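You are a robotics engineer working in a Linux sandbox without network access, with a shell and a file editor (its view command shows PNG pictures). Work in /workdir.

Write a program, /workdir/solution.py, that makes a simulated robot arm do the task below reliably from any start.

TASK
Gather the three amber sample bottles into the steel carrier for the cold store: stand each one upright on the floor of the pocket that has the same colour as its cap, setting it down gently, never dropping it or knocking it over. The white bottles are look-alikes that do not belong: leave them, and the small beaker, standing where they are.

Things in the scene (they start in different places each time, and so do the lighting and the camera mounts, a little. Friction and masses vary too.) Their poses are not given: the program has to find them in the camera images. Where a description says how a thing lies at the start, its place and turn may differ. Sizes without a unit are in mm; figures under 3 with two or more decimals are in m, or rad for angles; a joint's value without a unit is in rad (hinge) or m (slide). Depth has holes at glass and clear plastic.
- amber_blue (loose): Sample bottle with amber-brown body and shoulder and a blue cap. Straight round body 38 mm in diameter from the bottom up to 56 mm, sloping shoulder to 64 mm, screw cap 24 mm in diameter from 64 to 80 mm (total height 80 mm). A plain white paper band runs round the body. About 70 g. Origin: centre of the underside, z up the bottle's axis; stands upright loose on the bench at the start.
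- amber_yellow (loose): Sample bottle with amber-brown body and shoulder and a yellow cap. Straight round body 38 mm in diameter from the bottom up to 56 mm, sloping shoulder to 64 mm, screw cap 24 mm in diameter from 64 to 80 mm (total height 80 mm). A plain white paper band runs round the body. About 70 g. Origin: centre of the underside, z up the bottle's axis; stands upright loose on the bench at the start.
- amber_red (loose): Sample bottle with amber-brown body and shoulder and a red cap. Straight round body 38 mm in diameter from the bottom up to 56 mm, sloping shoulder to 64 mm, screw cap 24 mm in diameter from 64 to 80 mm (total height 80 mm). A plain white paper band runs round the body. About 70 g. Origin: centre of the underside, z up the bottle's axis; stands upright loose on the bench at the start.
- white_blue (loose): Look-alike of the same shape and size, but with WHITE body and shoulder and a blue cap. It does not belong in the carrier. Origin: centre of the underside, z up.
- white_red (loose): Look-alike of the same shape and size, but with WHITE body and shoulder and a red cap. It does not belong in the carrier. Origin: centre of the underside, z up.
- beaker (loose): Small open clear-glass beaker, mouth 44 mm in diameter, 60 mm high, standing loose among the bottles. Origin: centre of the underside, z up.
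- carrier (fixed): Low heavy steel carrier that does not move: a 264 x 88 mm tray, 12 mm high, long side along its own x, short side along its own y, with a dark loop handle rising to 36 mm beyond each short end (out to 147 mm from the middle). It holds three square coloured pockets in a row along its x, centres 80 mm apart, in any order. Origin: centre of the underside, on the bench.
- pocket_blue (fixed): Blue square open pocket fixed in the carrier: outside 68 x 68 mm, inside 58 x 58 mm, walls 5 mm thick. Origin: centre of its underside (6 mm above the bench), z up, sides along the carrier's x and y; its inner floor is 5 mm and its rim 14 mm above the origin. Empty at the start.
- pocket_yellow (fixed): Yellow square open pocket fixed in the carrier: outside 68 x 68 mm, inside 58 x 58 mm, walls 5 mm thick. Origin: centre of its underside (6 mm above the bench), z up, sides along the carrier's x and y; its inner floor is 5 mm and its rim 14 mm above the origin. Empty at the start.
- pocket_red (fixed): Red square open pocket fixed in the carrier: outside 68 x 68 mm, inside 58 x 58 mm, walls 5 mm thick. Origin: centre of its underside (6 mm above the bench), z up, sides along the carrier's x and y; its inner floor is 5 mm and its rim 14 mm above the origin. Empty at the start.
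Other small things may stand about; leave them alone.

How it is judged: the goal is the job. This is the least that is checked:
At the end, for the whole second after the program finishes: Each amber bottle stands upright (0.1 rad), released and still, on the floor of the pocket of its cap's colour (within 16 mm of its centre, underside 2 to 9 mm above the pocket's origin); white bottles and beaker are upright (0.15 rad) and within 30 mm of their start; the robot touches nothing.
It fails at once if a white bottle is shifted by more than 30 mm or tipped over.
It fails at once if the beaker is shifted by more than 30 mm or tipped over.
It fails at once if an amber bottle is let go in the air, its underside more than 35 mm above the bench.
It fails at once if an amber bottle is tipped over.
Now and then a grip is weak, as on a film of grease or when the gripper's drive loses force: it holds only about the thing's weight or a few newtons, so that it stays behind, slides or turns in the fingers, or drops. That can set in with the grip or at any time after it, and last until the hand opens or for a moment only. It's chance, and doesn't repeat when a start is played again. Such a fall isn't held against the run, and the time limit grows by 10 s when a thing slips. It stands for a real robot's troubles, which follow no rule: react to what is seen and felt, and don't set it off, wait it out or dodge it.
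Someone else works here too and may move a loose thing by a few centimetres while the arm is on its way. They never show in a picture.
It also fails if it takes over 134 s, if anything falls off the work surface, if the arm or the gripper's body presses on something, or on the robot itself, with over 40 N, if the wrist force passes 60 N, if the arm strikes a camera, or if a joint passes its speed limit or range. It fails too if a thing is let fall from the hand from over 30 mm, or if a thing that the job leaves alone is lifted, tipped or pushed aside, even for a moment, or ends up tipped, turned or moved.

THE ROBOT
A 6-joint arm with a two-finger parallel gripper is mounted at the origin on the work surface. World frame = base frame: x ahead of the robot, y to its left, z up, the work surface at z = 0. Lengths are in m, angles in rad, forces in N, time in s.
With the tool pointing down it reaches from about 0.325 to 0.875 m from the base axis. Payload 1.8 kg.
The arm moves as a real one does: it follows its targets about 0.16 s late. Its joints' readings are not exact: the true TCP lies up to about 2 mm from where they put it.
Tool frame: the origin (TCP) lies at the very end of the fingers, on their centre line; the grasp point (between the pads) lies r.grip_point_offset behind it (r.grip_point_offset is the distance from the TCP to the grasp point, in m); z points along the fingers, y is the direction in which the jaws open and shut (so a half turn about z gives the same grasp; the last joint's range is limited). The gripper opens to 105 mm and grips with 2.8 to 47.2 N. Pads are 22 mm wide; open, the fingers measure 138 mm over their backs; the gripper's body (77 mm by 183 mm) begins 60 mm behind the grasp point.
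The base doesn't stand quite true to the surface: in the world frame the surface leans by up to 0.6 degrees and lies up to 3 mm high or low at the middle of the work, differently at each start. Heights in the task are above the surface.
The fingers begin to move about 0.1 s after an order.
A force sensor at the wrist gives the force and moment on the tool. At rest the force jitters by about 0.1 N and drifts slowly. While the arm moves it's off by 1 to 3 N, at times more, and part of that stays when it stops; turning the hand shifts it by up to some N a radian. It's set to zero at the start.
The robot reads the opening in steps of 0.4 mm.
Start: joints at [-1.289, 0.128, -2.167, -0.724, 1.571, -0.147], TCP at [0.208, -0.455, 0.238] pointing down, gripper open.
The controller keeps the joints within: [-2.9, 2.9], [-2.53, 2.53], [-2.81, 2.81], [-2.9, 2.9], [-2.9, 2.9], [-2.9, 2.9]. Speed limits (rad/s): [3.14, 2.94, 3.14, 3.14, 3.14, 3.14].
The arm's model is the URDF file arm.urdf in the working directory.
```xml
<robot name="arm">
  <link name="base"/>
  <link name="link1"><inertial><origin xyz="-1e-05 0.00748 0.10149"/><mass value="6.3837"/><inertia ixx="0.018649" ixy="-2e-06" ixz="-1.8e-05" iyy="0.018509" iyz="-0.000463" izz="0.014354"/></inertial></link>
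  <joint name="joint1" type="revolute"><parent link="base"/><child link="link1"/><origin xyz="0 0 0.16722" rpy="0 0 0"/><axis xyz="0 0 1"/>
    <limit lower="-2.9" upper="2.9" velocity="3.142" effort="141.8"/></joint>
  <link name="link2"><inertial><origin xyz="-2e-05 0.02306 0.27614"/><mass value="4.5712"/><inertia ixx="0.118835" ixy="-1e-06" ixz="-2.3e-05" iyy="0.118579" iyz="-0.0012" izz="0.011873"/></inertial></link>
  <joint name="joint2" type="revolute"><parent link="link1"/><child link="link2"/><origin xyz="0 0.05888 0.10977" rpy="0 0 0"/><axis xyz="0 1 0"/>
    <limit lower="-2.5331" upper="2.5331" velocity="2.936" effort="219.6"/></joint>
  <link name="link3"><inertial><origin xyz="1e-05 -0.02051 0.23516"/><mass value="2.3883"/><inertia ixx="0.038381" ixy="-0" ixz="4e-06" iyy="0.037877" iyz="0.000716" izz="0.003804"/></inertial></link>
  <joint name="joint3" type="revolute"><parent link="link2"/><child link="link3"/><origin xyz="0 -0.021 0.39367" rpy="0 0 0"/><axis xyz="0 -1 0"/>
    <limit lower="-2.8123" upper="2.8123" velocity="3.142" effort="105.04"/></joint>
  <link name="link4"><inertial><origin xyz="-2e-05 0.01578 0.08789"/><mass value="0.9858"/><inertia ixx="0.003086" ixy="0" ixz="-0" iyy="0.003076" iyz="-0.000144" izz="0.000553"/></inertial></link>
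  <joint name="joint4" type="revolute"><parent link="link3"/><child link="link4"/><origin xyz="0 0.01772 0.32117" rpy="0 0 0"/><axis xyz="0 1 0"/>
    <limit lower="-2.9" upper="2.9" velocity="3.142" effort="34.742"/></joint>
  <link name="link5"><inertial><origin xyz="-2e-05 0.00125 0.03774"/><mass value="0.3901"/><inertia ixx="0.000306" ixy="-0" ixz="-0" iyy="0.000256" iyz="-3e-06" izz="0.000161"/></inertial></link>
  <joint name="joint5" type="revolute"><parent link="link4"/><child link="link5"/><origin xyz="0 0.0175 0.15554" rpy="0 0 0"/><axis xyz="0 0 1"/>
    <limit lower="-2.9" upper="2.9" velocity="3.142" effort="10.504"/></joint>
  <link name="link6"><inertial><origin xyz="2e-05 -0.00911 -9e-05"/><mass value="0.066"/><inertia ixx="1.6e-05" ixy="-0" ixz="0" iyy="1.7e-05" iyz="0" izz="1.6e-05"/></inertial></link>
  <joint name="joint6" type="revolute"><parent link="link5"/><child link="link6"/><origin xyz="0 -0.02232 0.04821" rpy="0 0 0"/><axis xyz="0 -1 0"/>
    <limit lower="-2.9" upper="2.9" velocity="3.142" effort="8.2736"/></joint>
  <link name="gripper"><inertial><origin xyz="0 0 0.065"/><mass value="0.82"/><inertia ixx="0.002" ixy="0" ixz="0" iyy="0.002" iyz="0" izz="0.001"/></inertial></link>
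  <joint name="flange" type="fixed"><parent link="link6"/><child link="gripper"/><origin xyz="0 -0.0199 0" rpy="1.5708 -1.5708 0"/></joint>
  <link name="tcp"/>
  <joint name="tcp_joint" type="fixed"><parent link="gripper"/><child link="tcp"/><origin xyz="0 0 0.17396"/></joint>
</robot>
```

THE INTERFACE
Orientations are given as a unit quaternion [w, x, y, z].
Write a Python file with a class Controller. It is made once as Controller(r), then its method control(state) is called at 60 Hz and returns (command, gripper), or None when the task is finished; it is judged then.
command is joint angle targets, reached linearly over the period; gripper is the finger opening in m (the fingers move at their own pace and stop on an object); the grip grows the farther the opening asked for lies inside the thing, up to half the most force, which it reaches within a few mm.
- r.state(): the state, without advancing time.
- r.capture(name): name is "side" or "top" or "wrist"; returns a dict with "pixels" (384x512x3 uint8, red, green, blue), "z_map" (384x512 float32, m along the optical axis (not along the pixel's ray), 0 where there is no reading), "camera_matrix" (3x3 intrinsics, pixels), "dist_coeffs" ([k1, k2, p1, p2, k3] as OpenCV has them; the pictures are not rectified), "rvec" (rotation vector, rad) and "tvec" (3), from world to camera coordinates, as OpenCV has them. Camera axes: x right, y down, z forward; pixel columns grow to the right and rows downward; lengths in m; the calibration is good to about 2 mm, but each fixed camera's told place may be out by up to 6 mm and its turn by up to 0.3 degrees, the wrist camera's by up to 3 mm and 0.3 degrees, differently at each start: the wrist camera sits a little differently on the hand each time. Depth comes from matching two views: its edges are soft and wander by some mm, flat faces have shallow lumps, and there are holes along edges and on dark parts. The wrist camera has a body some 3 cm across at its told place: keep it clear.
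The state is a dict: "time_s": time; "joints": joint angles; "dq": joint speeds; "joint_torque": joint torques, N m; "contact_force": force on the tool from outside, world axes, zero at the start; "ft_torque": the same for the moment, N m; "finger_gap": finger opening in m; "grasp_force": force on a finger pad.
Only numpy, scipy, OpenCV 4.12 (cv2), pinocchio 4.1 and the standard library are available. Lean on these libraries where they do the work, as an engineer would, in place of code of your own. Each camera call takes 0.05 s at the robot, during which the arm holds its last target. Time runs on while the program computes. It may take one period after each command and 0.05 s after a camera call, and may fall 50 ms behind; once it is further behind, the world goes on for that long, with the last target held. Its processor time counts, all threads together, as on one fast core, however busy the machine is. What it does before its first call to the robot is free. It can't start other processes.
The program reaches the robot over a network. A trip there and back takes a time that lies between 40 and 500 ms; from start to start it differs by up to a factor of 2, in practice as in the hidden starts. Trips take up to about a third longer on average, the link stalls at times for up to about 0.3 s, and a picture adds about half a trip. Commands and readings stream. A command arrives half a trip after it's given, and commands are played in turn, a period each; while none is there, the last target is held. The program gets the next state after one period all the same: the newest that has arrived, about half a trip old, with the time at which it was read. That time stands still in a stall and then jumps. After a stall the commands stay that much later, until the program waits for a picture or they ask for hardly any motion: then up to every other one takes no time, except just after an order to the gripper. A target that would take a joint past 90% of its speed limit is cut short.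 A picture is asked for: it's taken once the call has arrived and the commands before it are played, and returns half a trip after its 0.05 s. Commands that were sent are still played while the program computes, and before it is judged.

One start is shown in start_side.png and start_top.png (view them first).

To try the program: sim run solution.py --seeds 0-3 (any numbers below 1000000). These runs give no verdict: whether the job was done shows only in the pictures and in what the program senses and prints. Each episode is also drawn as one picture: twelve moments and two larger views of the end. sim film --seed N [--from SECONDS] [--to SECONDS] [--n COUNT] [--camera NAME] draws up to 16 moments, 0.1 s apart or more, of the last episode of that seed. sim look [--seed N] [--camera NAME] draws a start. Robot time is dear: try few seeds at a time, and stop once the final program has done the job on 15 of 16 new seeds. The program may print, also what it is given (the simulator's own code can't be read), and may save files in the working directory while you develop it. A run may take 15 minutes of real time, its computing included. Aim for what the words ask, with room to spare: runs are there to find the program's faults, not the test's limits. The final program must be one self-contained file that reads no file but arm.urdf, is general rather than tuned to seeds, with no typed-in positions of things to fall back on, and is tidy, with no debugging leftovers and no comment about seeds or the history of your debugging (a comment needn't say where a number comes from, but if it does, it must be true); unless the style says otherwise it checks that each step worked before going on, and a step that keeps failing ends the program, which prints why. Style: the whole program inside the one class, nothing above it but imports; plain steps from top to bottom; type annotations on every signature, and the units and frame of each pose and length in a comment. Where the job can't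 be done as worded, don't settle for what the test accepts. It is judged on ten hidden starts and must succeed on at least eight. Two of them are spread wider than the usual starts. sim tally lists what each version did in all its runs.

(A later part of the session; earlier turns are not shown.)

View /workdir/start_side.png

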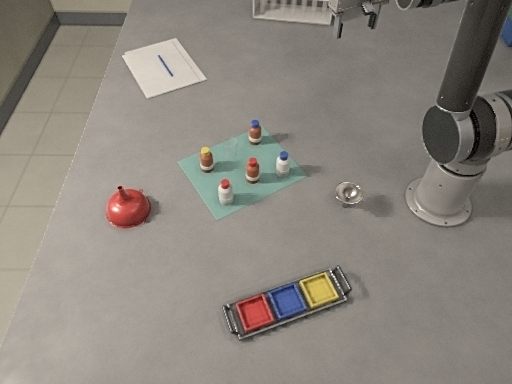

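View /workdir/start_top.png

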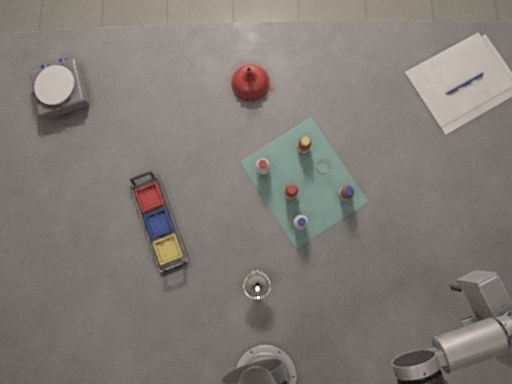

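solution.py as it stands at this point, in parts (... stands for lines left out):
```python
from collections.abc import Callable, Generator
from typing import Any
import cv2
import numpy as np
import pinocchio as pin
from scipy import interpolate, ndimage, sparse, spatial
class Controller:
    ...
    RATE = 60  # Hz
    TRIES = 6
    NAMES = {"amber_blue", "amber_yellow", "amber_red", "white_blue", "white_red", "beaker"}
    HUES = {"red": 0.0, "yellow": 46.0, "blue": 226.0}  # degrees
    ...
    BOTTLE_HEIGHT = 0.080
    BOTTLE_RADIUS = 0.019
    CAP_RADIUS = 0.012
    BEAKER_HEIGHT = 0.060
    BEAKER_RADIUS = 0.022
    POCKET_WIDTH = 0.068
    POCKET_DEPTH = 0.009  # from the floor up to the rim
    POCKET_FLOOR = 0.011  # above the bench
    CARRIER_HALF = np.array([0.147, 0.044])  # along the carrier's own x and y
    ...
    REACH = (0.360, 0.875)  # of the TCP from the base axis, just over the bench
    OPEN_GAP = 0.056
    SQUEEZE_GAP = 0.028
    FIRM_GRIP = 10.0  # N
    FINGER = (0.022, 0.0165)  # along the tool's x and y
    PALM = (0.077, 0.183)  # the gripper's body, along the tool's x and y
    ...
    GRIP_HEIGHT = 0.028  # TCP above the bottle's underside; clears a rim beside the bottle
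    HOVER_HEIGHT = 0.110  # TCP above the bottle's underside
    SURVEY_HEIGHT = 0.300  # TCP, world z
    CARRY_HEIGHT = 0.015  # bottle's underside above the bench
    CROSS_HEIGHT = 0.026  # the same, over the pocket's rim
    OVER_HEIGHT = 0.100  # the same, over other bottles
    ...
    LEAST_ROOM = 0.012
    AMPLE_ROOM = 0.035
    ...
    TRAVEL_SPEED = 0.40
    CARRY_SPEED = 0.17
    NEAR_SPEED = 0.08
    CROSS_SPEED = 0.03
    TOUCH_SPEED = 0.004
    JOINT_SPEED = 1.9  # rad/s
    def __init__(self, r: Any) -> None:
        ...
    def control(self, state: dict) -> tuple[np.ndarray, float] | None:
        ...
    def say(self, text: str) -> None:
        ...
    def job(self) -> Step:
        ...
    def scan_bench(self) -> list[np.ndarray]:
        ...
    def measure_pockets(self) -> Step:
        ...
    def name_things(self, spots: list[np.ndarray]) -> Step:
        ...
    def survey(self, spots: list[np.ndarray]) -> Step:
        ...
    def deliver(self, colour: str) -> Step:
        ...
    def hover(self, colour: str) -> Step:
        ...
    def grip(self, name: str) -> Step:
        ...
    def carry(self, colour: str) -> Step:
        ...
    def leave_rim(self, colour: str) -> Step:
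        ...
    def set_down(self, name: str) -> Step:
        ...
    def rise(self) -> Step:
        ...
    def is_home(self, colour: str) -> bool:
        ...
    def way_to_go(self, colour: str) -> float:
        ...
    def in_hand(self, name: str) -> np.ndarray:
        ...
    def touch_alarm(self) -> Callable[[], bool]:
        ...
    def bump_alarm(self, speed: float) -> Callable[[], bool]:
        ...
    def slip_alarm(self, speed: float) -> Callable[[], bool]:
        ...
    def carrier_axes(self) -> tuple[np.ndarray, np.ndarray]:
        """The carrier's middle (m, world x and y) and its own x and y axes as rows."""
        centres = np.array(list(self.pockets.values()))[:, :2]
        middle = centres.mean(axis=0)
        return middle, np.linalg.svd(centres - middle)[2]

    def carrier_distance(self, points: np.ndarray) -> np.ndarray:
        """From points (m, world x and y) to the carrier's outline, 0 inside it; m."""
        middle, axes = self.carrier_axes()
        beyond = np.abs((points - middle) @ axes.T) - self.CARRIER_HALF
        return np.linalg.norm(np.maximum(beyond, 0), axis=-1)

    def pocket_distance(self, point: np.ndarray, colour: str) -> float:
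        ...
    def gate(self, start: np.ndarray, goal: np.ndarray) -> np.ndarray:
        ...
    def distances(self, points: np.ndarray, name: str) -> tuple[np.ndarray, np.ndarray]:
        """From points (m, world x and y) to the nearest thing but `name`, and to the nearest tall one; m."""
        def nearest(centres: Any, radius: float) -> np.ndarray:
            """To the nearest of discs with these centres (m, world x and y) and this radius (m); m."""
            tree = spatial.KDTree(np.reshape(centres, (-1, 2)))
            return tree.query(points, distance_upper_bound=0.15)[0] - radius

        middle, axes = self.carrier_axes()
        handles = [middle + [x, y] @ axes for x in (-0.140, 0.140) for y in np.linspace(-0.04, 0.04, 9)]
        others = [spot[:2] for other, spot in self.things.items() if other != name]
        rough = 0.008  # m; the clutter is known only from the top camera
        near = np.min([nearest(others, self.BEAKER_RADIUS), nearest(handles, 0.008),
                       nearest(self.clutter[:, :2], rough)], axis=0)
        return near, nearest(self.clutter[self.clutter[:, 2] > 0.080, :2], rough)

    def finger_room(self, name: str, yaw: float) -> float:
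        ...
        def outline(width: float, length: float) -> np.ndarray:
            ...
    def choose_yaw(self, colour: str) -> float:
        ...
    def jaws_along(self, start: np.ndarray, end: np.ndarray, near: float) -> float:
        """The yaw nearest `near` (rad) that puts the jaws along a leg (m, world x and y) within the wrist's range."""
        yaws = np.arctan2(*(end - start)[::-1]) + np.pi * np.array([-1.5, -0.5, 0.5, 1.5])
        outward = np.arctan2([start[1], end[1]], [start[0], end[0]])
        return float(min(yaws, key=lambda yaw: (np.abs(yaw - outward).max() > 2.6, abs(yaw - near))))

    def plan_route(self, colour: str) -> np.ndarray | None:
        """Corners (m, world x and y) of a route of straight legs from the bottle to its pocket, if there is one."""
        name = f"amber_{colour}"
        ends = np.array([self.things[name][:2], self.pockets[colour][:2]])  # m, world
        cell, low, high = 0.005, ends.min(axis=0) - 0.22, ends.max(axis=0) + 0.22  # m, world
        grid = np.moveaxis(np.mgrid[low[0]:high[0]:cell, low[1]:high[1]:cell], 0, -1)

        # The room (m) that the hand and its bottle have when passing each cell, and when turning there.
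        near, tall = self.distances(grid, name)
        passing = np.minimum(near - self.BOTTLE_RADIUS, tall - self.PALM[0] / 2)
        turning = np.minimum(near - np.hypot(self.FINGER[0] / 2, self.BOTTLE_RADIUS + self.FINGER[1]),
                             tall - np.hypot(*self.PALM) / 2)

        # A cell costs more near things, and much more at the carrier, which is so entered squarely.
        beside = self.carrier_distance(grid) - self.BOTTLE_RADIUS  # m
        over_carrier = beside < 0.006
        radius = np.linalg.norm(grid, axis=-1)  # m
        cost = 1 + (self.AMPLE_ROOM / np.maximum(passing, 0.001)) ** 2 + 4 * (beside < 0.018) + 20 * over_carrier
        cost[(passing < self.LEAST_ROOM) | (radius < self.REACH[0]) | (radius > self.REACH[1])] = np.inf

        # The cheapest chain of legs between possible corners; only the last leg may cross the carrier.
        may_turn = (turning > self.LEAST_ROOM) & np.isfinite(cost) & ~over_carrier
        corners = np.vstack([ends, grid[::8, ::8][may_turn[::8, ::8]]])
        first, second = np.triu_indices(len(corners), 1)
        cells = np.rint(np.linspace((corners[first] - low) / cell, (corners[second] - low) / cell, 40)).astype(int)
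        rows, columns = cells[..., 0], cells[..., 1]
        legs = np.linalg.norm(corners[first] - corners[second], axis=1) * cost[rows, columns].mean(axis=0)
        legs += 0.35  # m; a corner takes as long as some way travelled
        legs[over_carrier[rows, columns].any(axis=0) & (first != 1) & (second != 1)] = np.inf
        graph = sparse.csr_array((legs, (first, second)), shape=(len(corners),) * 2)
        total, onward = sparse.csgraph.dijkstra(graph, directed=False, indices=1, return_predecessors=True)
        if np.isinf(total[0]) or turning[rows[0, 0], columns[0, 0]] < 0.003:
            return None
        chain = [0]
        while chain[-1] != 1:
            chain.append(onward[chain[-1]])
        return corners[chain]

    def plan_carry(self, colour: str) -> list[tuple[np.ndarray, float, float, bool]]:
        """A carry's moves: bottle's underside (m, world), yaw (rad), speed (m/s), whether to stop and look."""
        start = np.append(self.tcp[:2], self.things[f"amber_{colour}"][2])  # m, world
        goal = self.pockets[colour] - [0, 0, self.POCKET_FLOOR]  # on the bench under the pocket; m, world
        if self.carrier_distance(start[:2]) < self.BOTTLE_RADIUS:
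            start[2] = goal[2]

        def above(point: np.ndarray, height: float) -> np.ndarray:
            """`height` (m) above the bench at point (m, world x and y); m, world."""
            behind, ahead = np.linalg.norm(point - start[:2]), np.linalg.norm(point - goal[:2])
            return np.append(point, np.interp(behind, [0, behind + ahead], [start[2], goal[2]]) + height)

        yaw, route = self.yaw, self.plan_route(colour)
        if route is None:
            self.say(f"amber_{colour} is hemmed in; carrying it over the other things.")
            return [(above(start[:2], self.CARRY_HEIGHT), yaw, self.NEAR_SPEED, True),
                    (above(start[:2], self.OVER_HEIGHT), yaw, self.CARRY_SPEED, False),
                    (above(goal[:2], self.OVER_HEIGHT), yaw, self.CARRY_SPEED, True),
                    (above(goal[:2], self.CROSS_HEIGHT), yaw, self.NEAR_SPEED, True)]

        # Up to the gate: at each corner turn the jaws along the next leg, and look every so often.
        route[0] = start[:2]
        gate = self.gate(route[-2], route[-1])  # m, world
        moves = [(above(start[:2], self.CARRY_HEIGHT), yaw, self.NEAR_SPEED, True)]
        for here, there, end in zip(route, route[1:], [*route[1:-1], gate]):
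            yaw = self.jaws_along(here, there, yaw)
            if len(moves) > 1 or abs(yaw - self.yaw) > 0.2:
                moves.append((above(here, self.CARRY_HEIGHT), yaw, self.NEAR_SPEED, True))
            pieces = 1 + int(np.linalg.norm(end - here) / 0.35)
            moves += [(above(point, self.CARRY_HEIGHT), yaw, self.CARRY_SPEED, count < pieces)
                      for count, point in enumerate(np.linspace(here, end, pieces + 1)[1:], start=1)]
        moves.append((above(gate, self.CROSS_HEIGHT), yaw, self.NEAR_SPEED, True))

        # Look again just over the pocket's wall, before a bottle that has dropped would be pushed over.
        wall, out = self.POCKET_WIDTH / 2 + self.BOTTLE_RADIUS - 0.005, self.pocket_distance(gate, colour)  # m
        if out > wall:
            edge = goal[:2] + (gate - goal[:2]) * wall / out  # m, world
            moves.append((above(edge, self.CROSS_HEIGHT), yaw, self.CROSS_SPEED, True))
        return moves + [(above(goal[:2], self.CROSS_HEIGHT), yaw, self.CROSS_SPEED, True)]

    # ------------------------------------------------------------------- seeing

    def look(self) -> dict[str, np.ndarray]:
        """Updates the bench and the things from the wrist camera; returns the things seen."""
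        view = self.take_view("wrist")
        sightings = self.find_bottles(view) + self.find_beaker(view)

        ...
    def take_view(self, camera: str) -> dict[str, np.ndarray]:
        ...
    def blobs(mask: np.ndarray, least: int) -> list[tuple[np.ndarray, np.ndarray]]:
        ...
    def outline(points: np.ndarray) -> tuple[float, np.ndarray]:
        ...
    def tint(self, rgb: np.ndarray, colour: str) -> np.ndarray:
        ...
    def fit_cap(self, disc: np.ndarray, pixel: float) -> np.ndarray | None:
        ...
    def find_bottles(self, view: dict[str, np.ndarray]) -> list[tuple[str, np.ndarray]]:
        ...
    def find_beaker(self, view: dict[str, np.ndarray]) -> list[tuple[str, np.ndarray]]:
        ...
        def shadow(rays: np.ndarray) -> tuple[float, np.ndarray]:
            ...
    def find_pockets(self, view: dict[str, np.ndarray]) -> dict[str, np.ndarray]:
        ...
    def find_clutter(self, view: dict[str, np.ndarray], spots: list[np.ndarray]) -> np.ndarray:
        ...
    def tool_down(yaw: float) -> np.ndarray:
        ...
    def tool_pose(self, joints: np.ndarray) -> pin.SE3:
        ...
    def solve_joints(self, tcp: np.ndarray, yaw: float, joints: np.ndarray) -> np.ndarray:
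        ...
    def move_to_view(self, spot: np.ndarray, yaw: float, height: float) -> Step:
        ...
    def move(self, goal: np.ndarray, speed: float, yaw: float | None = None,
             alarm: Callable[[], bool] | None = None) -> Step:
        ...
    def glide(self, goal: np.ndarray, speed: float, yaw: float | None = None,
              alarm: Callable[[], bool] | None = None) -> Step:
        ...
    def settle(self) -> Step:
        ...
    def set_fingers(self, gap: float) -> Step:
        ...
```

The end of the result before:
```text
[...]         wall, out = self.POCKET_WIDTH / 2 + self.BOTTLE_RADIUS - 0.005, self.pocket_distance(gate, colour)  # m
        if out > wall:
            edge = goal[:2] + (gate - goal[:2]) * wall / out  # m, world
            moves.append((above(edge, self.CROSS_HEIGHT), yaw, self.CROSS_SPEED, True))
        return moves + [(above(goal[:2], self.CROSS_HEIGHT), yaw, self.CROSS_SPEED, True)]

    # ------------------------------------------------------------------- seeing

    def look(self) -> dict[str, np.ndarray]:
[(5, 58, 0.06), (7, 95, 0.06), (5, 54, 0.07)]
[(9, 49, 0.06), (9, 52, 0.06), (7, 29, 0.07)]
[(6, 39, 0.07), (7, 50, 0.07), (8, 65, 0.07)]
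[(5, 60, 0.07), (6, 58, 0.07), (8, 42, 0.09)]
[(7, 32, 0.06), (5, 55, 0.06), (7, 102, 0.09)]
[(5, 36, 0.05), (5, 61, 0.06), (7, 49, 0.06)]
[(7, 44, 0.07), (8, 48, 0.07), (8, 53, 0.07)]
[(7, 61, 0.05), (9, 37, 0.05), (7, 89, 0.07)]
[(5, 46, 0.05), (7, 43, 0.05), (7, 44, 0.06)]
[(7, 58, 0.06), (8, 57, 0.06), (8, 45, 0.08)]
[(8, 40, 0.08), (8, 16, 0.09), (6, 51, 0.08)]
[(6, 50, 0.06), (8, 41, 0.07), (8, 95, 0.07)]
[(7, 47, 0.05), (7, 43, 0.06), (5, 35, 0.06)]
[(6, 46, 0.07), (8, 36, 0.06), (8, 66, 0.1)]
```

```bash
cd /workdir; python3 - <<'E'
exec(open('dev/ed.py').read())
sub('''        if self.carrier_distance(start[:2]) < self.BOTTLE_RADIUS:
            start[2] = goal[2]
''','''        low = self.CARRY_HEIGHT  # m, above the bench
        if self.carrier_distance(start[:2]) < self.BOTTLE_RADIUS:
            start[2], low = goal[2], self.CROSS_HEIGHT
''')
i=s.index('        def above('); j=s.index('    # ------------------------------------------------------------------- seeing')
s=s[:i]+s[i:j].replace('self.CARRY_HEIGHT','low')+s[j:]
sub('''        middle = centres.mean(axis=0)
''','''        middle = centres.mean(axis=0)  # m, world
''')
sub('''[:, :2]
        middle = centres''','''[:, :2]  # m, world
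        middle = centres''')
sub('''@ axes.T) - self.CARRIER_HALF
''','''@ axes.T) - self.CARRIER_HALF  # m, carrier frame
''')
sub('''        handles = [middle''','''        # Discs on the carrier's handles and on the other loose things; m, world.
        handles = [middle''')
sub('''np.pi * np.array([-1.5, -0.5, 0.5, 1.5])
''','''np.pi * np.array([-1.5, -0.5, 0.5, 1.5])  # rad
''')
sub('''[start[0], end[0]])
''','''[start[0], end[0]])  # rad
''')
sub('''may_turn[::8, ::8]]])
''','''may_turn[::8, ::8]]])  # m, world
''')
save()
E
md5sum solution.py; sim run solution.py --seeds 100-107 | grep -v -e printed
```

```text
b05cb53c72b69e571e8269233a81b999  solution.py
seed 100: ran (96.69 s, 0.53 s of it while the program computed)
  peaks (forces smoothed over 0.04 s; joint_speed as a share of its limit): {'wrist_N': 10.14, 'joint_speed': 0.59}
      14.9 s  amber_red is not held firmly (slid 0 mm, leaned -1 mm, grip 9 N); setting it down.
      24.2 s  amber_red is not held firmly (slid 4 mm, leaned 0 mm, grip 24 N); setting it down.
      43.0 s  amber_red stands in its pocket, 2 mm off centre.
      67.1 s  amber_yellow stands in its pocket, 2 mm off centre.
      93.3 s  amber_blue stands in its pocket, 1 mm off centre.
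      95.3 s  All three amber bottles stand in their pockets.
seed 101: ran (77.54 s, 0.61 s of it while the program computed)
  peaks (forces smoothed over 0.04 s; joint_speed as a share of its limit): {'wrist_N': 9.47, 'joint_speed': 0.58}
      28.0 s  amber_yellow stands in its pocket, 1 mm off centre.
      49.8 s  amber_blue stands in its pocket, 0 mm off centre.
      74.2 s  amber_red stands in its pocket, 2 mm off centre.
      76.2 s  All three amber bottles stand in their pockets.
seed 102: ran (78.12 s, 0.55 s of it while the program computed)
  peaks (forces smoothed over 0.04 s; joint_speed as a share of its limit): {'wrist_N': 11.21, 'joint_speed': 0.58}
      28.5 s  amber_blue stands in its pocket, 1 mm off centre.
      49.8 s  amber_red stands in its pocket, 1 mm off centre.
      74.7 s  amber_yellow stands in its pocket, 2 mm off centre.
      76.8 s  All three amber bottles stand in their pockets.
seed 103: ran (82.58 s, 0.61 s of it while the program computed)
  peaks (forces smoothed over 0.04 s; joint_speed as a share of its limit): {'wrist_N': 14.31, 'joint_speed': 0.58}
      28.5 s  amber_yellow stands in its pocket, 2 mm off centre.
      54.5 s  amber_red stands in its pocket, 1 mm off centre.
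      79.0 s  amber_blue stands in its pocket, 1 mm off centre.
      81.2 s  All three amber bottles stand in their pockets.
seed 104: ran (84.56 s, 0.53 s of it while the program computed)
  peaks (forces smoothed over 0.04 s; joint_speed as a share of its limit): {'wrist_N': 9.85, 'joint_speed': 0.59}
      31.2 s  amber_blue stands in its pocket, 1 mm off centre.
      56.2 s  amber_red stands in its pocket, 1 mm off centre.
      81.1 s  amber_yellow stands in its pocket, 2 mm off centre.
      83.2 s  All three amber bottles stand in their pockets.
seed 105: ran (69.65 s, 0.54 s of it while the program computed)
  peaks (forces smoothed over 0.04 s; joint_speed as a share of its limit): {'wrist_N': 10.78, 'joint_speed': 0.59}
      26.8 s  amber_yellow stands in its pocket, 3 mm off centre.
      45.9 s  amber_blue stands in its pocket, 3 mm off centre.
      66.4 s  amber_red stands in its pocket, 3 mm off centre.
      68.3 s  All three amber bottles stand in their pockets.
seed 106: ran (76.83 s, 0.53 s of it while the program computed)
  peaks (forces smoothed over 0.04 s; joint_speed as a share of its limit): {'wrist_N': 10.77, 'joint_speed': 0.58}
      29.6 s  amber_red stands in its pocket, 2 mm off centre.
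      51.6 s  amber_blue stands in its pocket, 1 mm off centre.
      73.4 s  amber_yellow stands in its pocket, 1 mm off centre.
      75.5 s  All three amber bottles stand in their pockets.
seed 107: ran (84.26 s, 0.59 s of it while the program computed)
  peaks (forces smoothed over 0.04 s; joint_speed as a share of its limit): {'wrist_N': 11.98, 'joint_speed': 0.59}
      27.1 s  amber_blue stands in its pocket, 2 mm off centre.
      53.7 s  amber_red stands in its pocket, 1 mm off centre.
      80.9 s  amber_yellow stands in its pocket, 1 mm off centre.
      82.9 s  All three amber bottles stand in their pockets.
seed 100 drawn, picture: /workdir/pics/film_48_100.png
seed 101 drawn, picture: /workdir/pics/film_48_101.png
seed 102 drawn, picture: /workdir/pics/film_48_102.png
seed 103 drawn, picture: /workdir/pics/film_48_103.png
seed 104 drawn, picture: /workdir/pics/film_48_104.png
seed 105 drawn, picture: /workdir/pics/film_48_105.png
seed 106 drawn, picture: /workdir/pics/film_48_106.png
seed 107 drawn, picture: /workdir/pics/film_48_107.png
8 run
```

```bash
cd /workdir; sim run solution.py --seeds 108-115 | grep -v -e printed -e drawn; for s in $(seq 100 115); do f=$(sim look --seed $s --camera top | sed 's/picture: //'); mv $f dev/start_$s.png; done; python3 - <<'E'
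import cv2,numpy as np,glob
T=[]
for s in range(100,116):
    f=cv2.imread(sorted(glob.glob(f'pics/film_*_{s}.png'))[-1]); H=f.shape[0]
    end=cv2.resize(f[H-450:,600:],(512,384),interpolation=cv2.INTER_AREA); w=cv2.resize(f[H-450:,:600],(512,384),interpolation=cv2.INTER_AREA)
    st=cv2.imread(f'dev/start_{s}.png')
    t=np.hstack([st[70:300,100:420],end[70:300,100:420],w[20:250,140:370]]); cv2.putText(t,str(s),(4,16),0,.6,(0,255,255),2); T.append(t)
for k in (0,1): cv2.imwrite(f'dev/e{k}.png',np.vstack([np.hstack(T[k*8+i:k*8+i+2]) for i in range(0,8,2)]))
E
```

View /workdir/dev/e0.png

View /workdir/dev/e1.png

```text
seed 108: ran (86.58 s, 0.56 s of it while the program computed)
  peaks (forces smoothed over 0.04 s; joint_speed as a share of its limit): {'wrist_N': 11.06, 'joint_speed': 0.59}
      14.7 s  amber_red is not held firmly (slid 0 mm, leaned 0 mm, grip 4 N); setting it down.
      33.4 s  amber_red stands in its pocket, 1 mm off centre.
      57.0 s  amber_yellow stands in its pocket, 1 mm off centre.
      82.9 s  amber_blue stands in its pocket, 0 mm off centre.
      85.2 s  All three amber bottles stand in their pockets.
seed 109: ran (78.04 s, 0.57 s of it while the program computed)
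  peaks (forces smoothed over 0.04 s; joint_speed as a share of its limit): {'wrist_N': 12.54, 'joint_speed': 0.58}
      27.8 s  amber_blue stands in its pocket, 2 mm off centre.
      48.9 s  amber_red stands in its pocket, 2 mm off centre.
      74.7 s  amber_yellow stands in its pocket, 2 mm off centre.
      76.7 s  All three amber bottles stand in their pockets.
seed 110: ran (84.88 s, 0.54 s of it while the program computed)
  peaks (forces smoothed over 0.04 s; joint_speed as a share of its limit): {'wrist_N': 9.92, 'joint_speed': 0.59}
      33.9 s  amber_red stands in its pocket, 1 mm off centre.
      57.0 s  amber_yellow stands in its pocket, 1 mm off centre.
      81.7 s  amber_blue stands in its pocket, 1 mm off centre.
      83.5 s  All three amber bottles stand in their pockets.
seed 111: ran (82.53 s, 0.55 s of it while the program computed)
  peaks (forces smoothed over 0.04 s; joint_speed as a share of its limit): {'wrist_N': 12.24, 'joint_speed': 0.58}
      31.0 s  amber_yellow stands in its pocket, 1 mm off centre.
      55.3 s  amber_blue stands in its pocket, 2 mm off centre.
      79.3 s  amber_red stands in its pocket, 1 mm off centre.
      81.2 s  All three amber bottles stand in their pockets.
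seed 112: ran (77.76 s, 0.53 s of it while the program computed)
  peaks (forces smoothed over 0.04 s; joint_speed as a share of its limit): {'wrist_N': 7.61, 'joint_speed': 0.59}
      29.2 s  amber_blue stands in its pocket, 2 mm off centre.
      52.0 s  amber_yellow stands in its pocket, 1 mm off centre.
      74.7 s  amber_red stands in its pocket, 1 mm off centre.
      76.4 s  All three amber bottles stand in their pockets.
seed 113: ran (85.94 s, 0.58 s of it while the program computed)
  peaks (forces smoothed over 0.04 s; joint_speed as a share of its limit): {'wrist_N': 13.89, 'joint_speed': 0.58}
      32.4 s  amber_blue stands in its pocket, 0 mm off centre.
      48.6 s  amber_red is not held firmly (slid 6 mm, leaned 1 mm, grip 8 N); setting it down.
      56.8 s  amber_red stands in its pocket, 2 mm off centre.
      82.7 s  amber_yellow stands in its pocket, 1 mm off centre.
      84.5 s  All three amber bottles stand in their pockets.
seed 114: ran (73.93 s, 0.57 s of it while the program computed)
  peaks (forces smoothed over 0.04 s; joint_speed as a share of its limit): {'wrist_N': 8.96, 'joint_speed': 0.59}
      26.7 s  amber_blue stands in its pocket, 1 mm off centre.
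      48.4 s  amber_yellow stands in its pocket, 0 mm off centre.
      70.7 s  amber_red stands in its pocket, 1 mm off centre.
      72.6 s  All three amber bottles stand in their pockets.
seed 115: ran (83.53 s, 0.56 s of it while the program computed)
  peaks (forces smoothed over 0.04 s; joint_speed as a share of its limit): {'wrist_N': 9.97, 'joint_speed': 0.59}
      33.4 s  amber_yellow stands in its pocket, 1 mm off centre.
      57.2 s  amber_blue stands in its pocket, 2 mm off centre.
      80.1 s  amber_red stands in its pocket, 1 mm off centre.
      82.1 s  All three amber bottles stand in their pockets.
8 run
```

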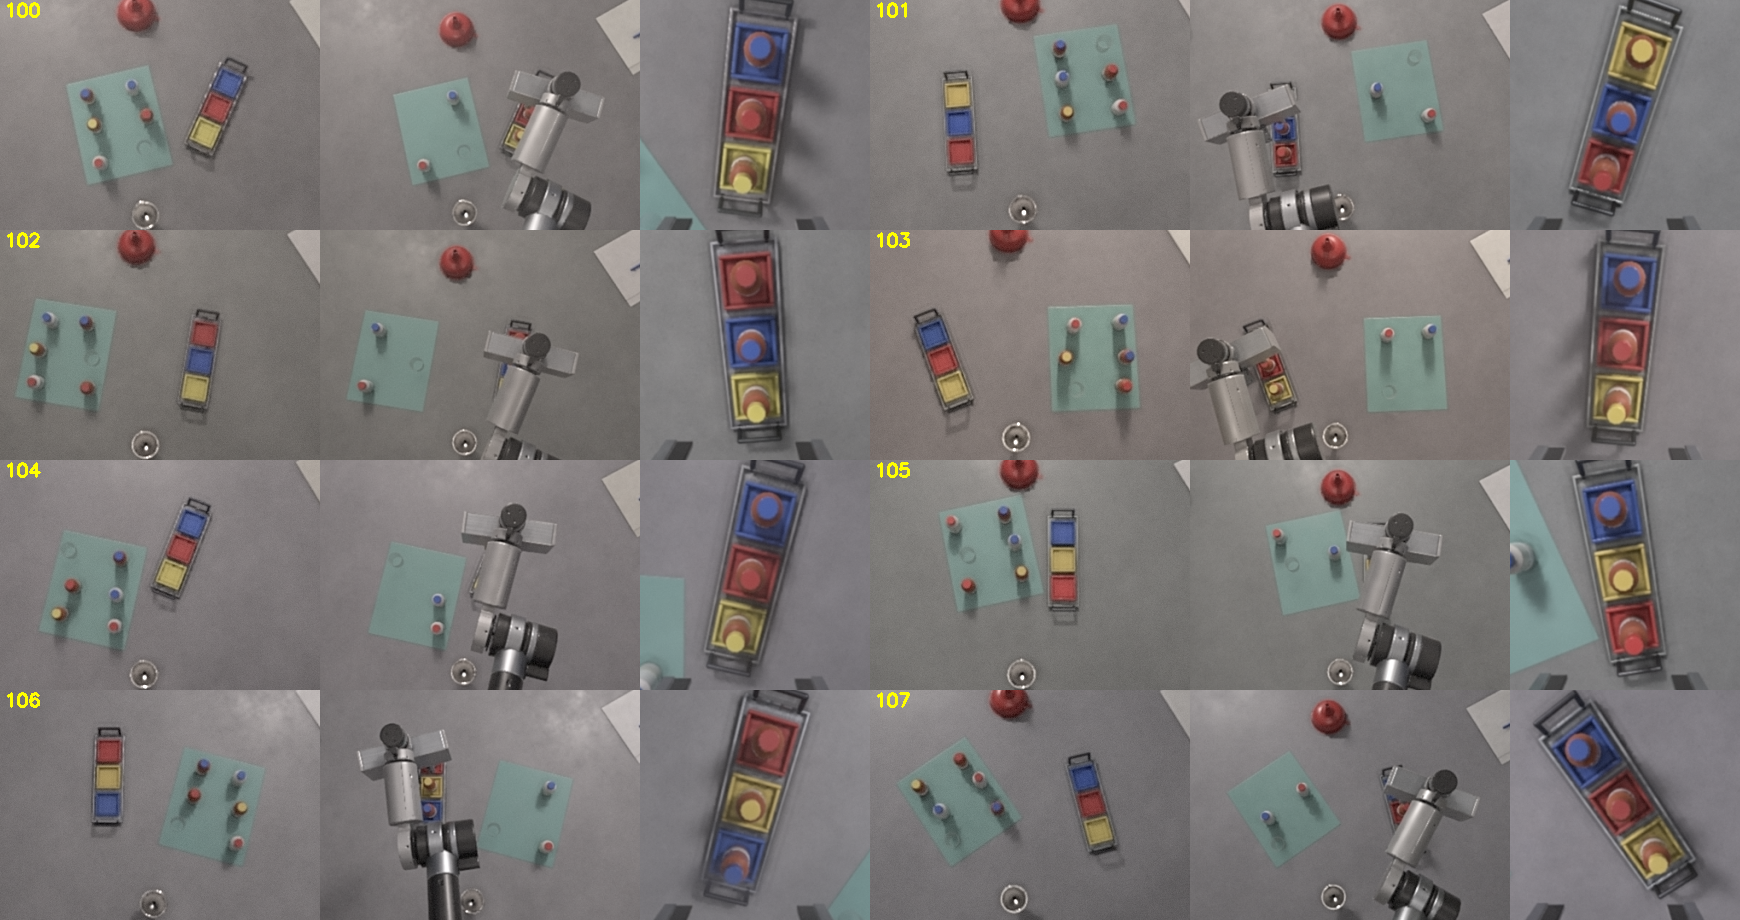

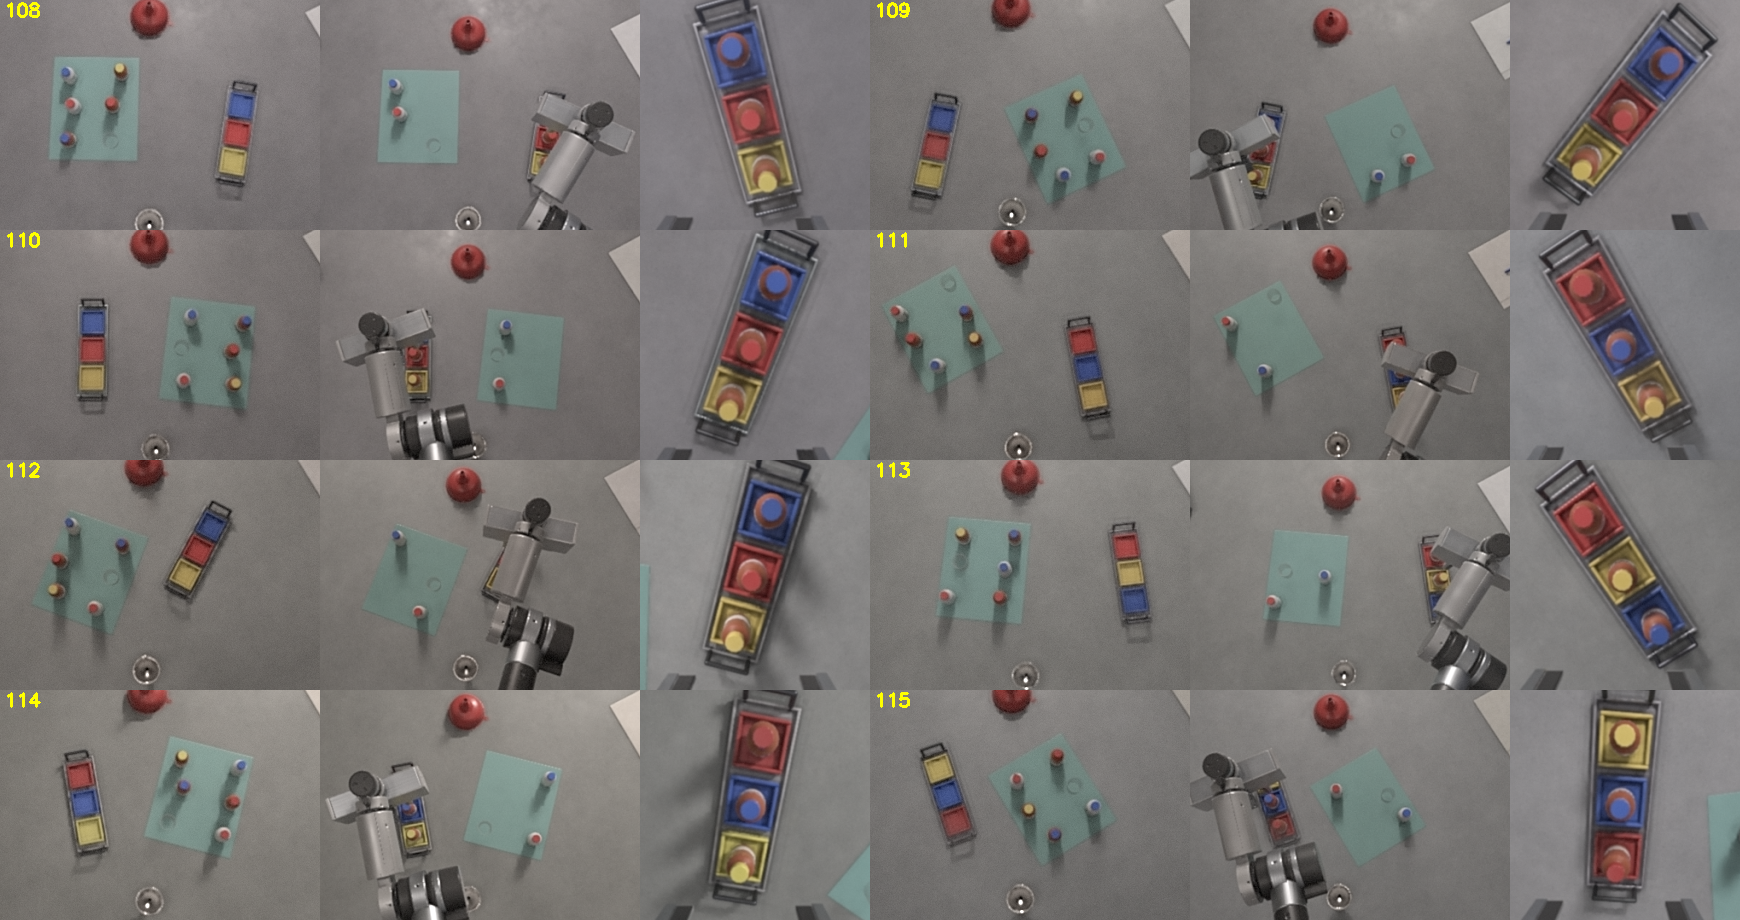

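```bash
cd /workdir; sim film --seed 107 --from 0 --to 84 --n 2 --camera side; sim film --seed 107 --from 9 --to 58 --n 4 --camera wrist; sim tally | tail -30; md5sum solution.py; grep -n -i -e seed -e debug -e dbg -e 'print(' solution.py; rm -rf __pycache__ m1.png m2.png; ls -t pics | head -2
```

```text
picture: /workdir/pics/part_6_107.png
picture: /workdir/pics/part_7_107.png
version 1, dev/probe.py: 2 runs, on seeds 1-2; peak wrist force 0 N, highest fall 0 mm, largest shift of a thing to be left alone 0 mm
version 2, dev/probe.py: 2 runs, on seeds 1-2; peak wrist force 1 N, highest fall 0 mm, largest shift of a thing to be left alone 0 mm
version 3, dev/snap.py: 12 runs, on seeds 3-14; peak wrist force 0 N, highest fall 0 mm, largest shift of a thing to be left alone 0 mm
version 4, dev/wrap.py: 2 runs, on seeds 1-2; peak wrist force 1 N, highest fall 0 mm, largest shift of a thing to be left alone 0 mm
version 5, dev/wrap.py: 2 runs, on seeds 2-3; peak wrist force 13 N, highest fall 0 mm, largest shift of a thing to be left alone 0 mm
version 6, dev/inj.py: 4 runs, on seeds 4-5; peak wrist force 60 N, highest fall 15 mm, largest shift of a thing to be left alone 0 mm
version 7, dev/wrap.py: 8 runs, on seeds 5-12; peak wrist force 59 N, highest fall 4 mm, largest shift of a thing to be left alone 0 mm
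version 8, dev/wrap.py: 7 runs, on seeds 13-18; peak wrist force 12 N, highest fall 0 mm, largest shift of a thing to be left alone 0 mm
version 9, dev/inj2.py: 1 runs, on seeds 19; peak wrist force 9 N, highest fall 0 mm, largest shift of a thing to be left alone 0 mm
version 10, solution.py as it stands: 16 runs, on seeds 100-115; peak wrist force 14 N, highest fall 0 mm, largest shift of a thing to be left alone 0 mm
b05cb53c72b69e571e8269233a81b999  solution.py
104:        print(f"{self.state['time_s']:6.1f} s  {text}")
part_7_107.png
part_6_107.png
```

View /workdir/pics/part_7_107.png

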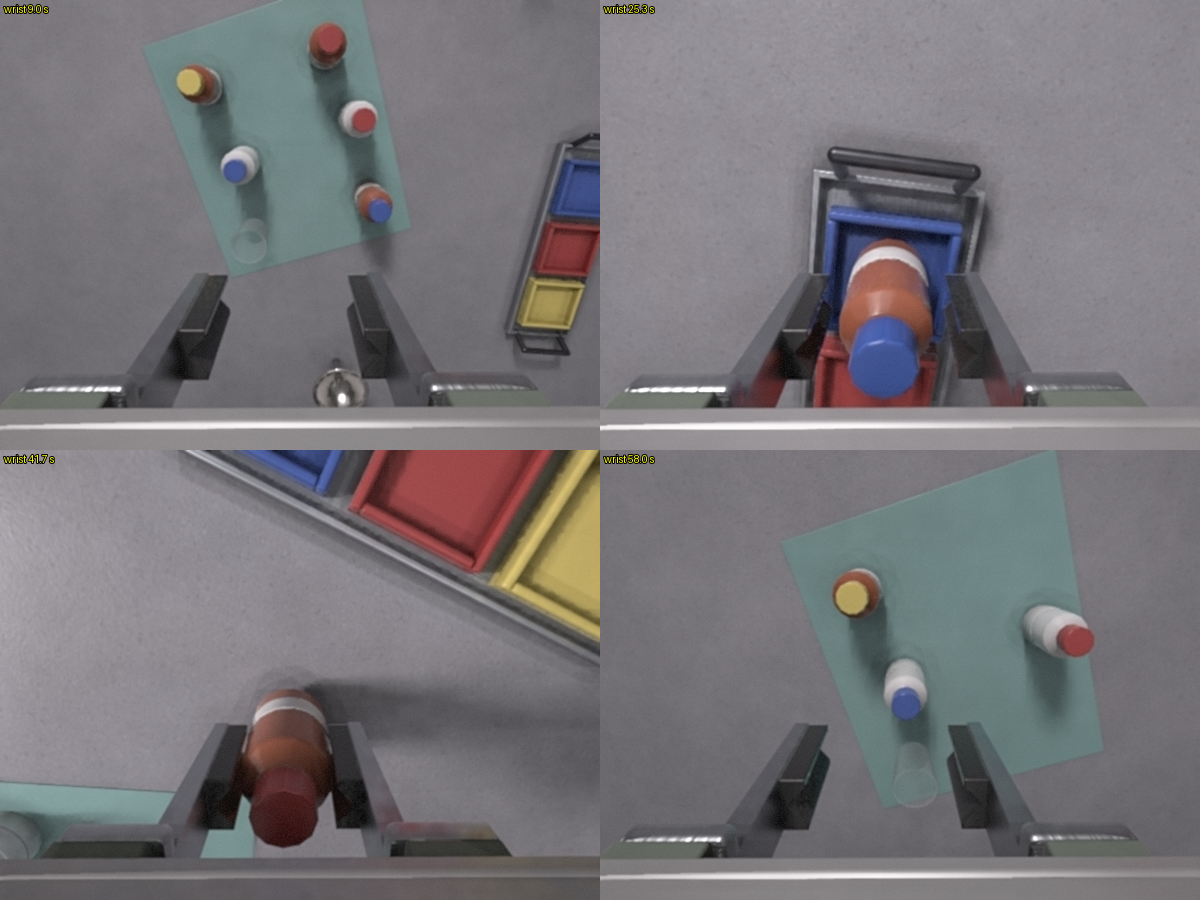

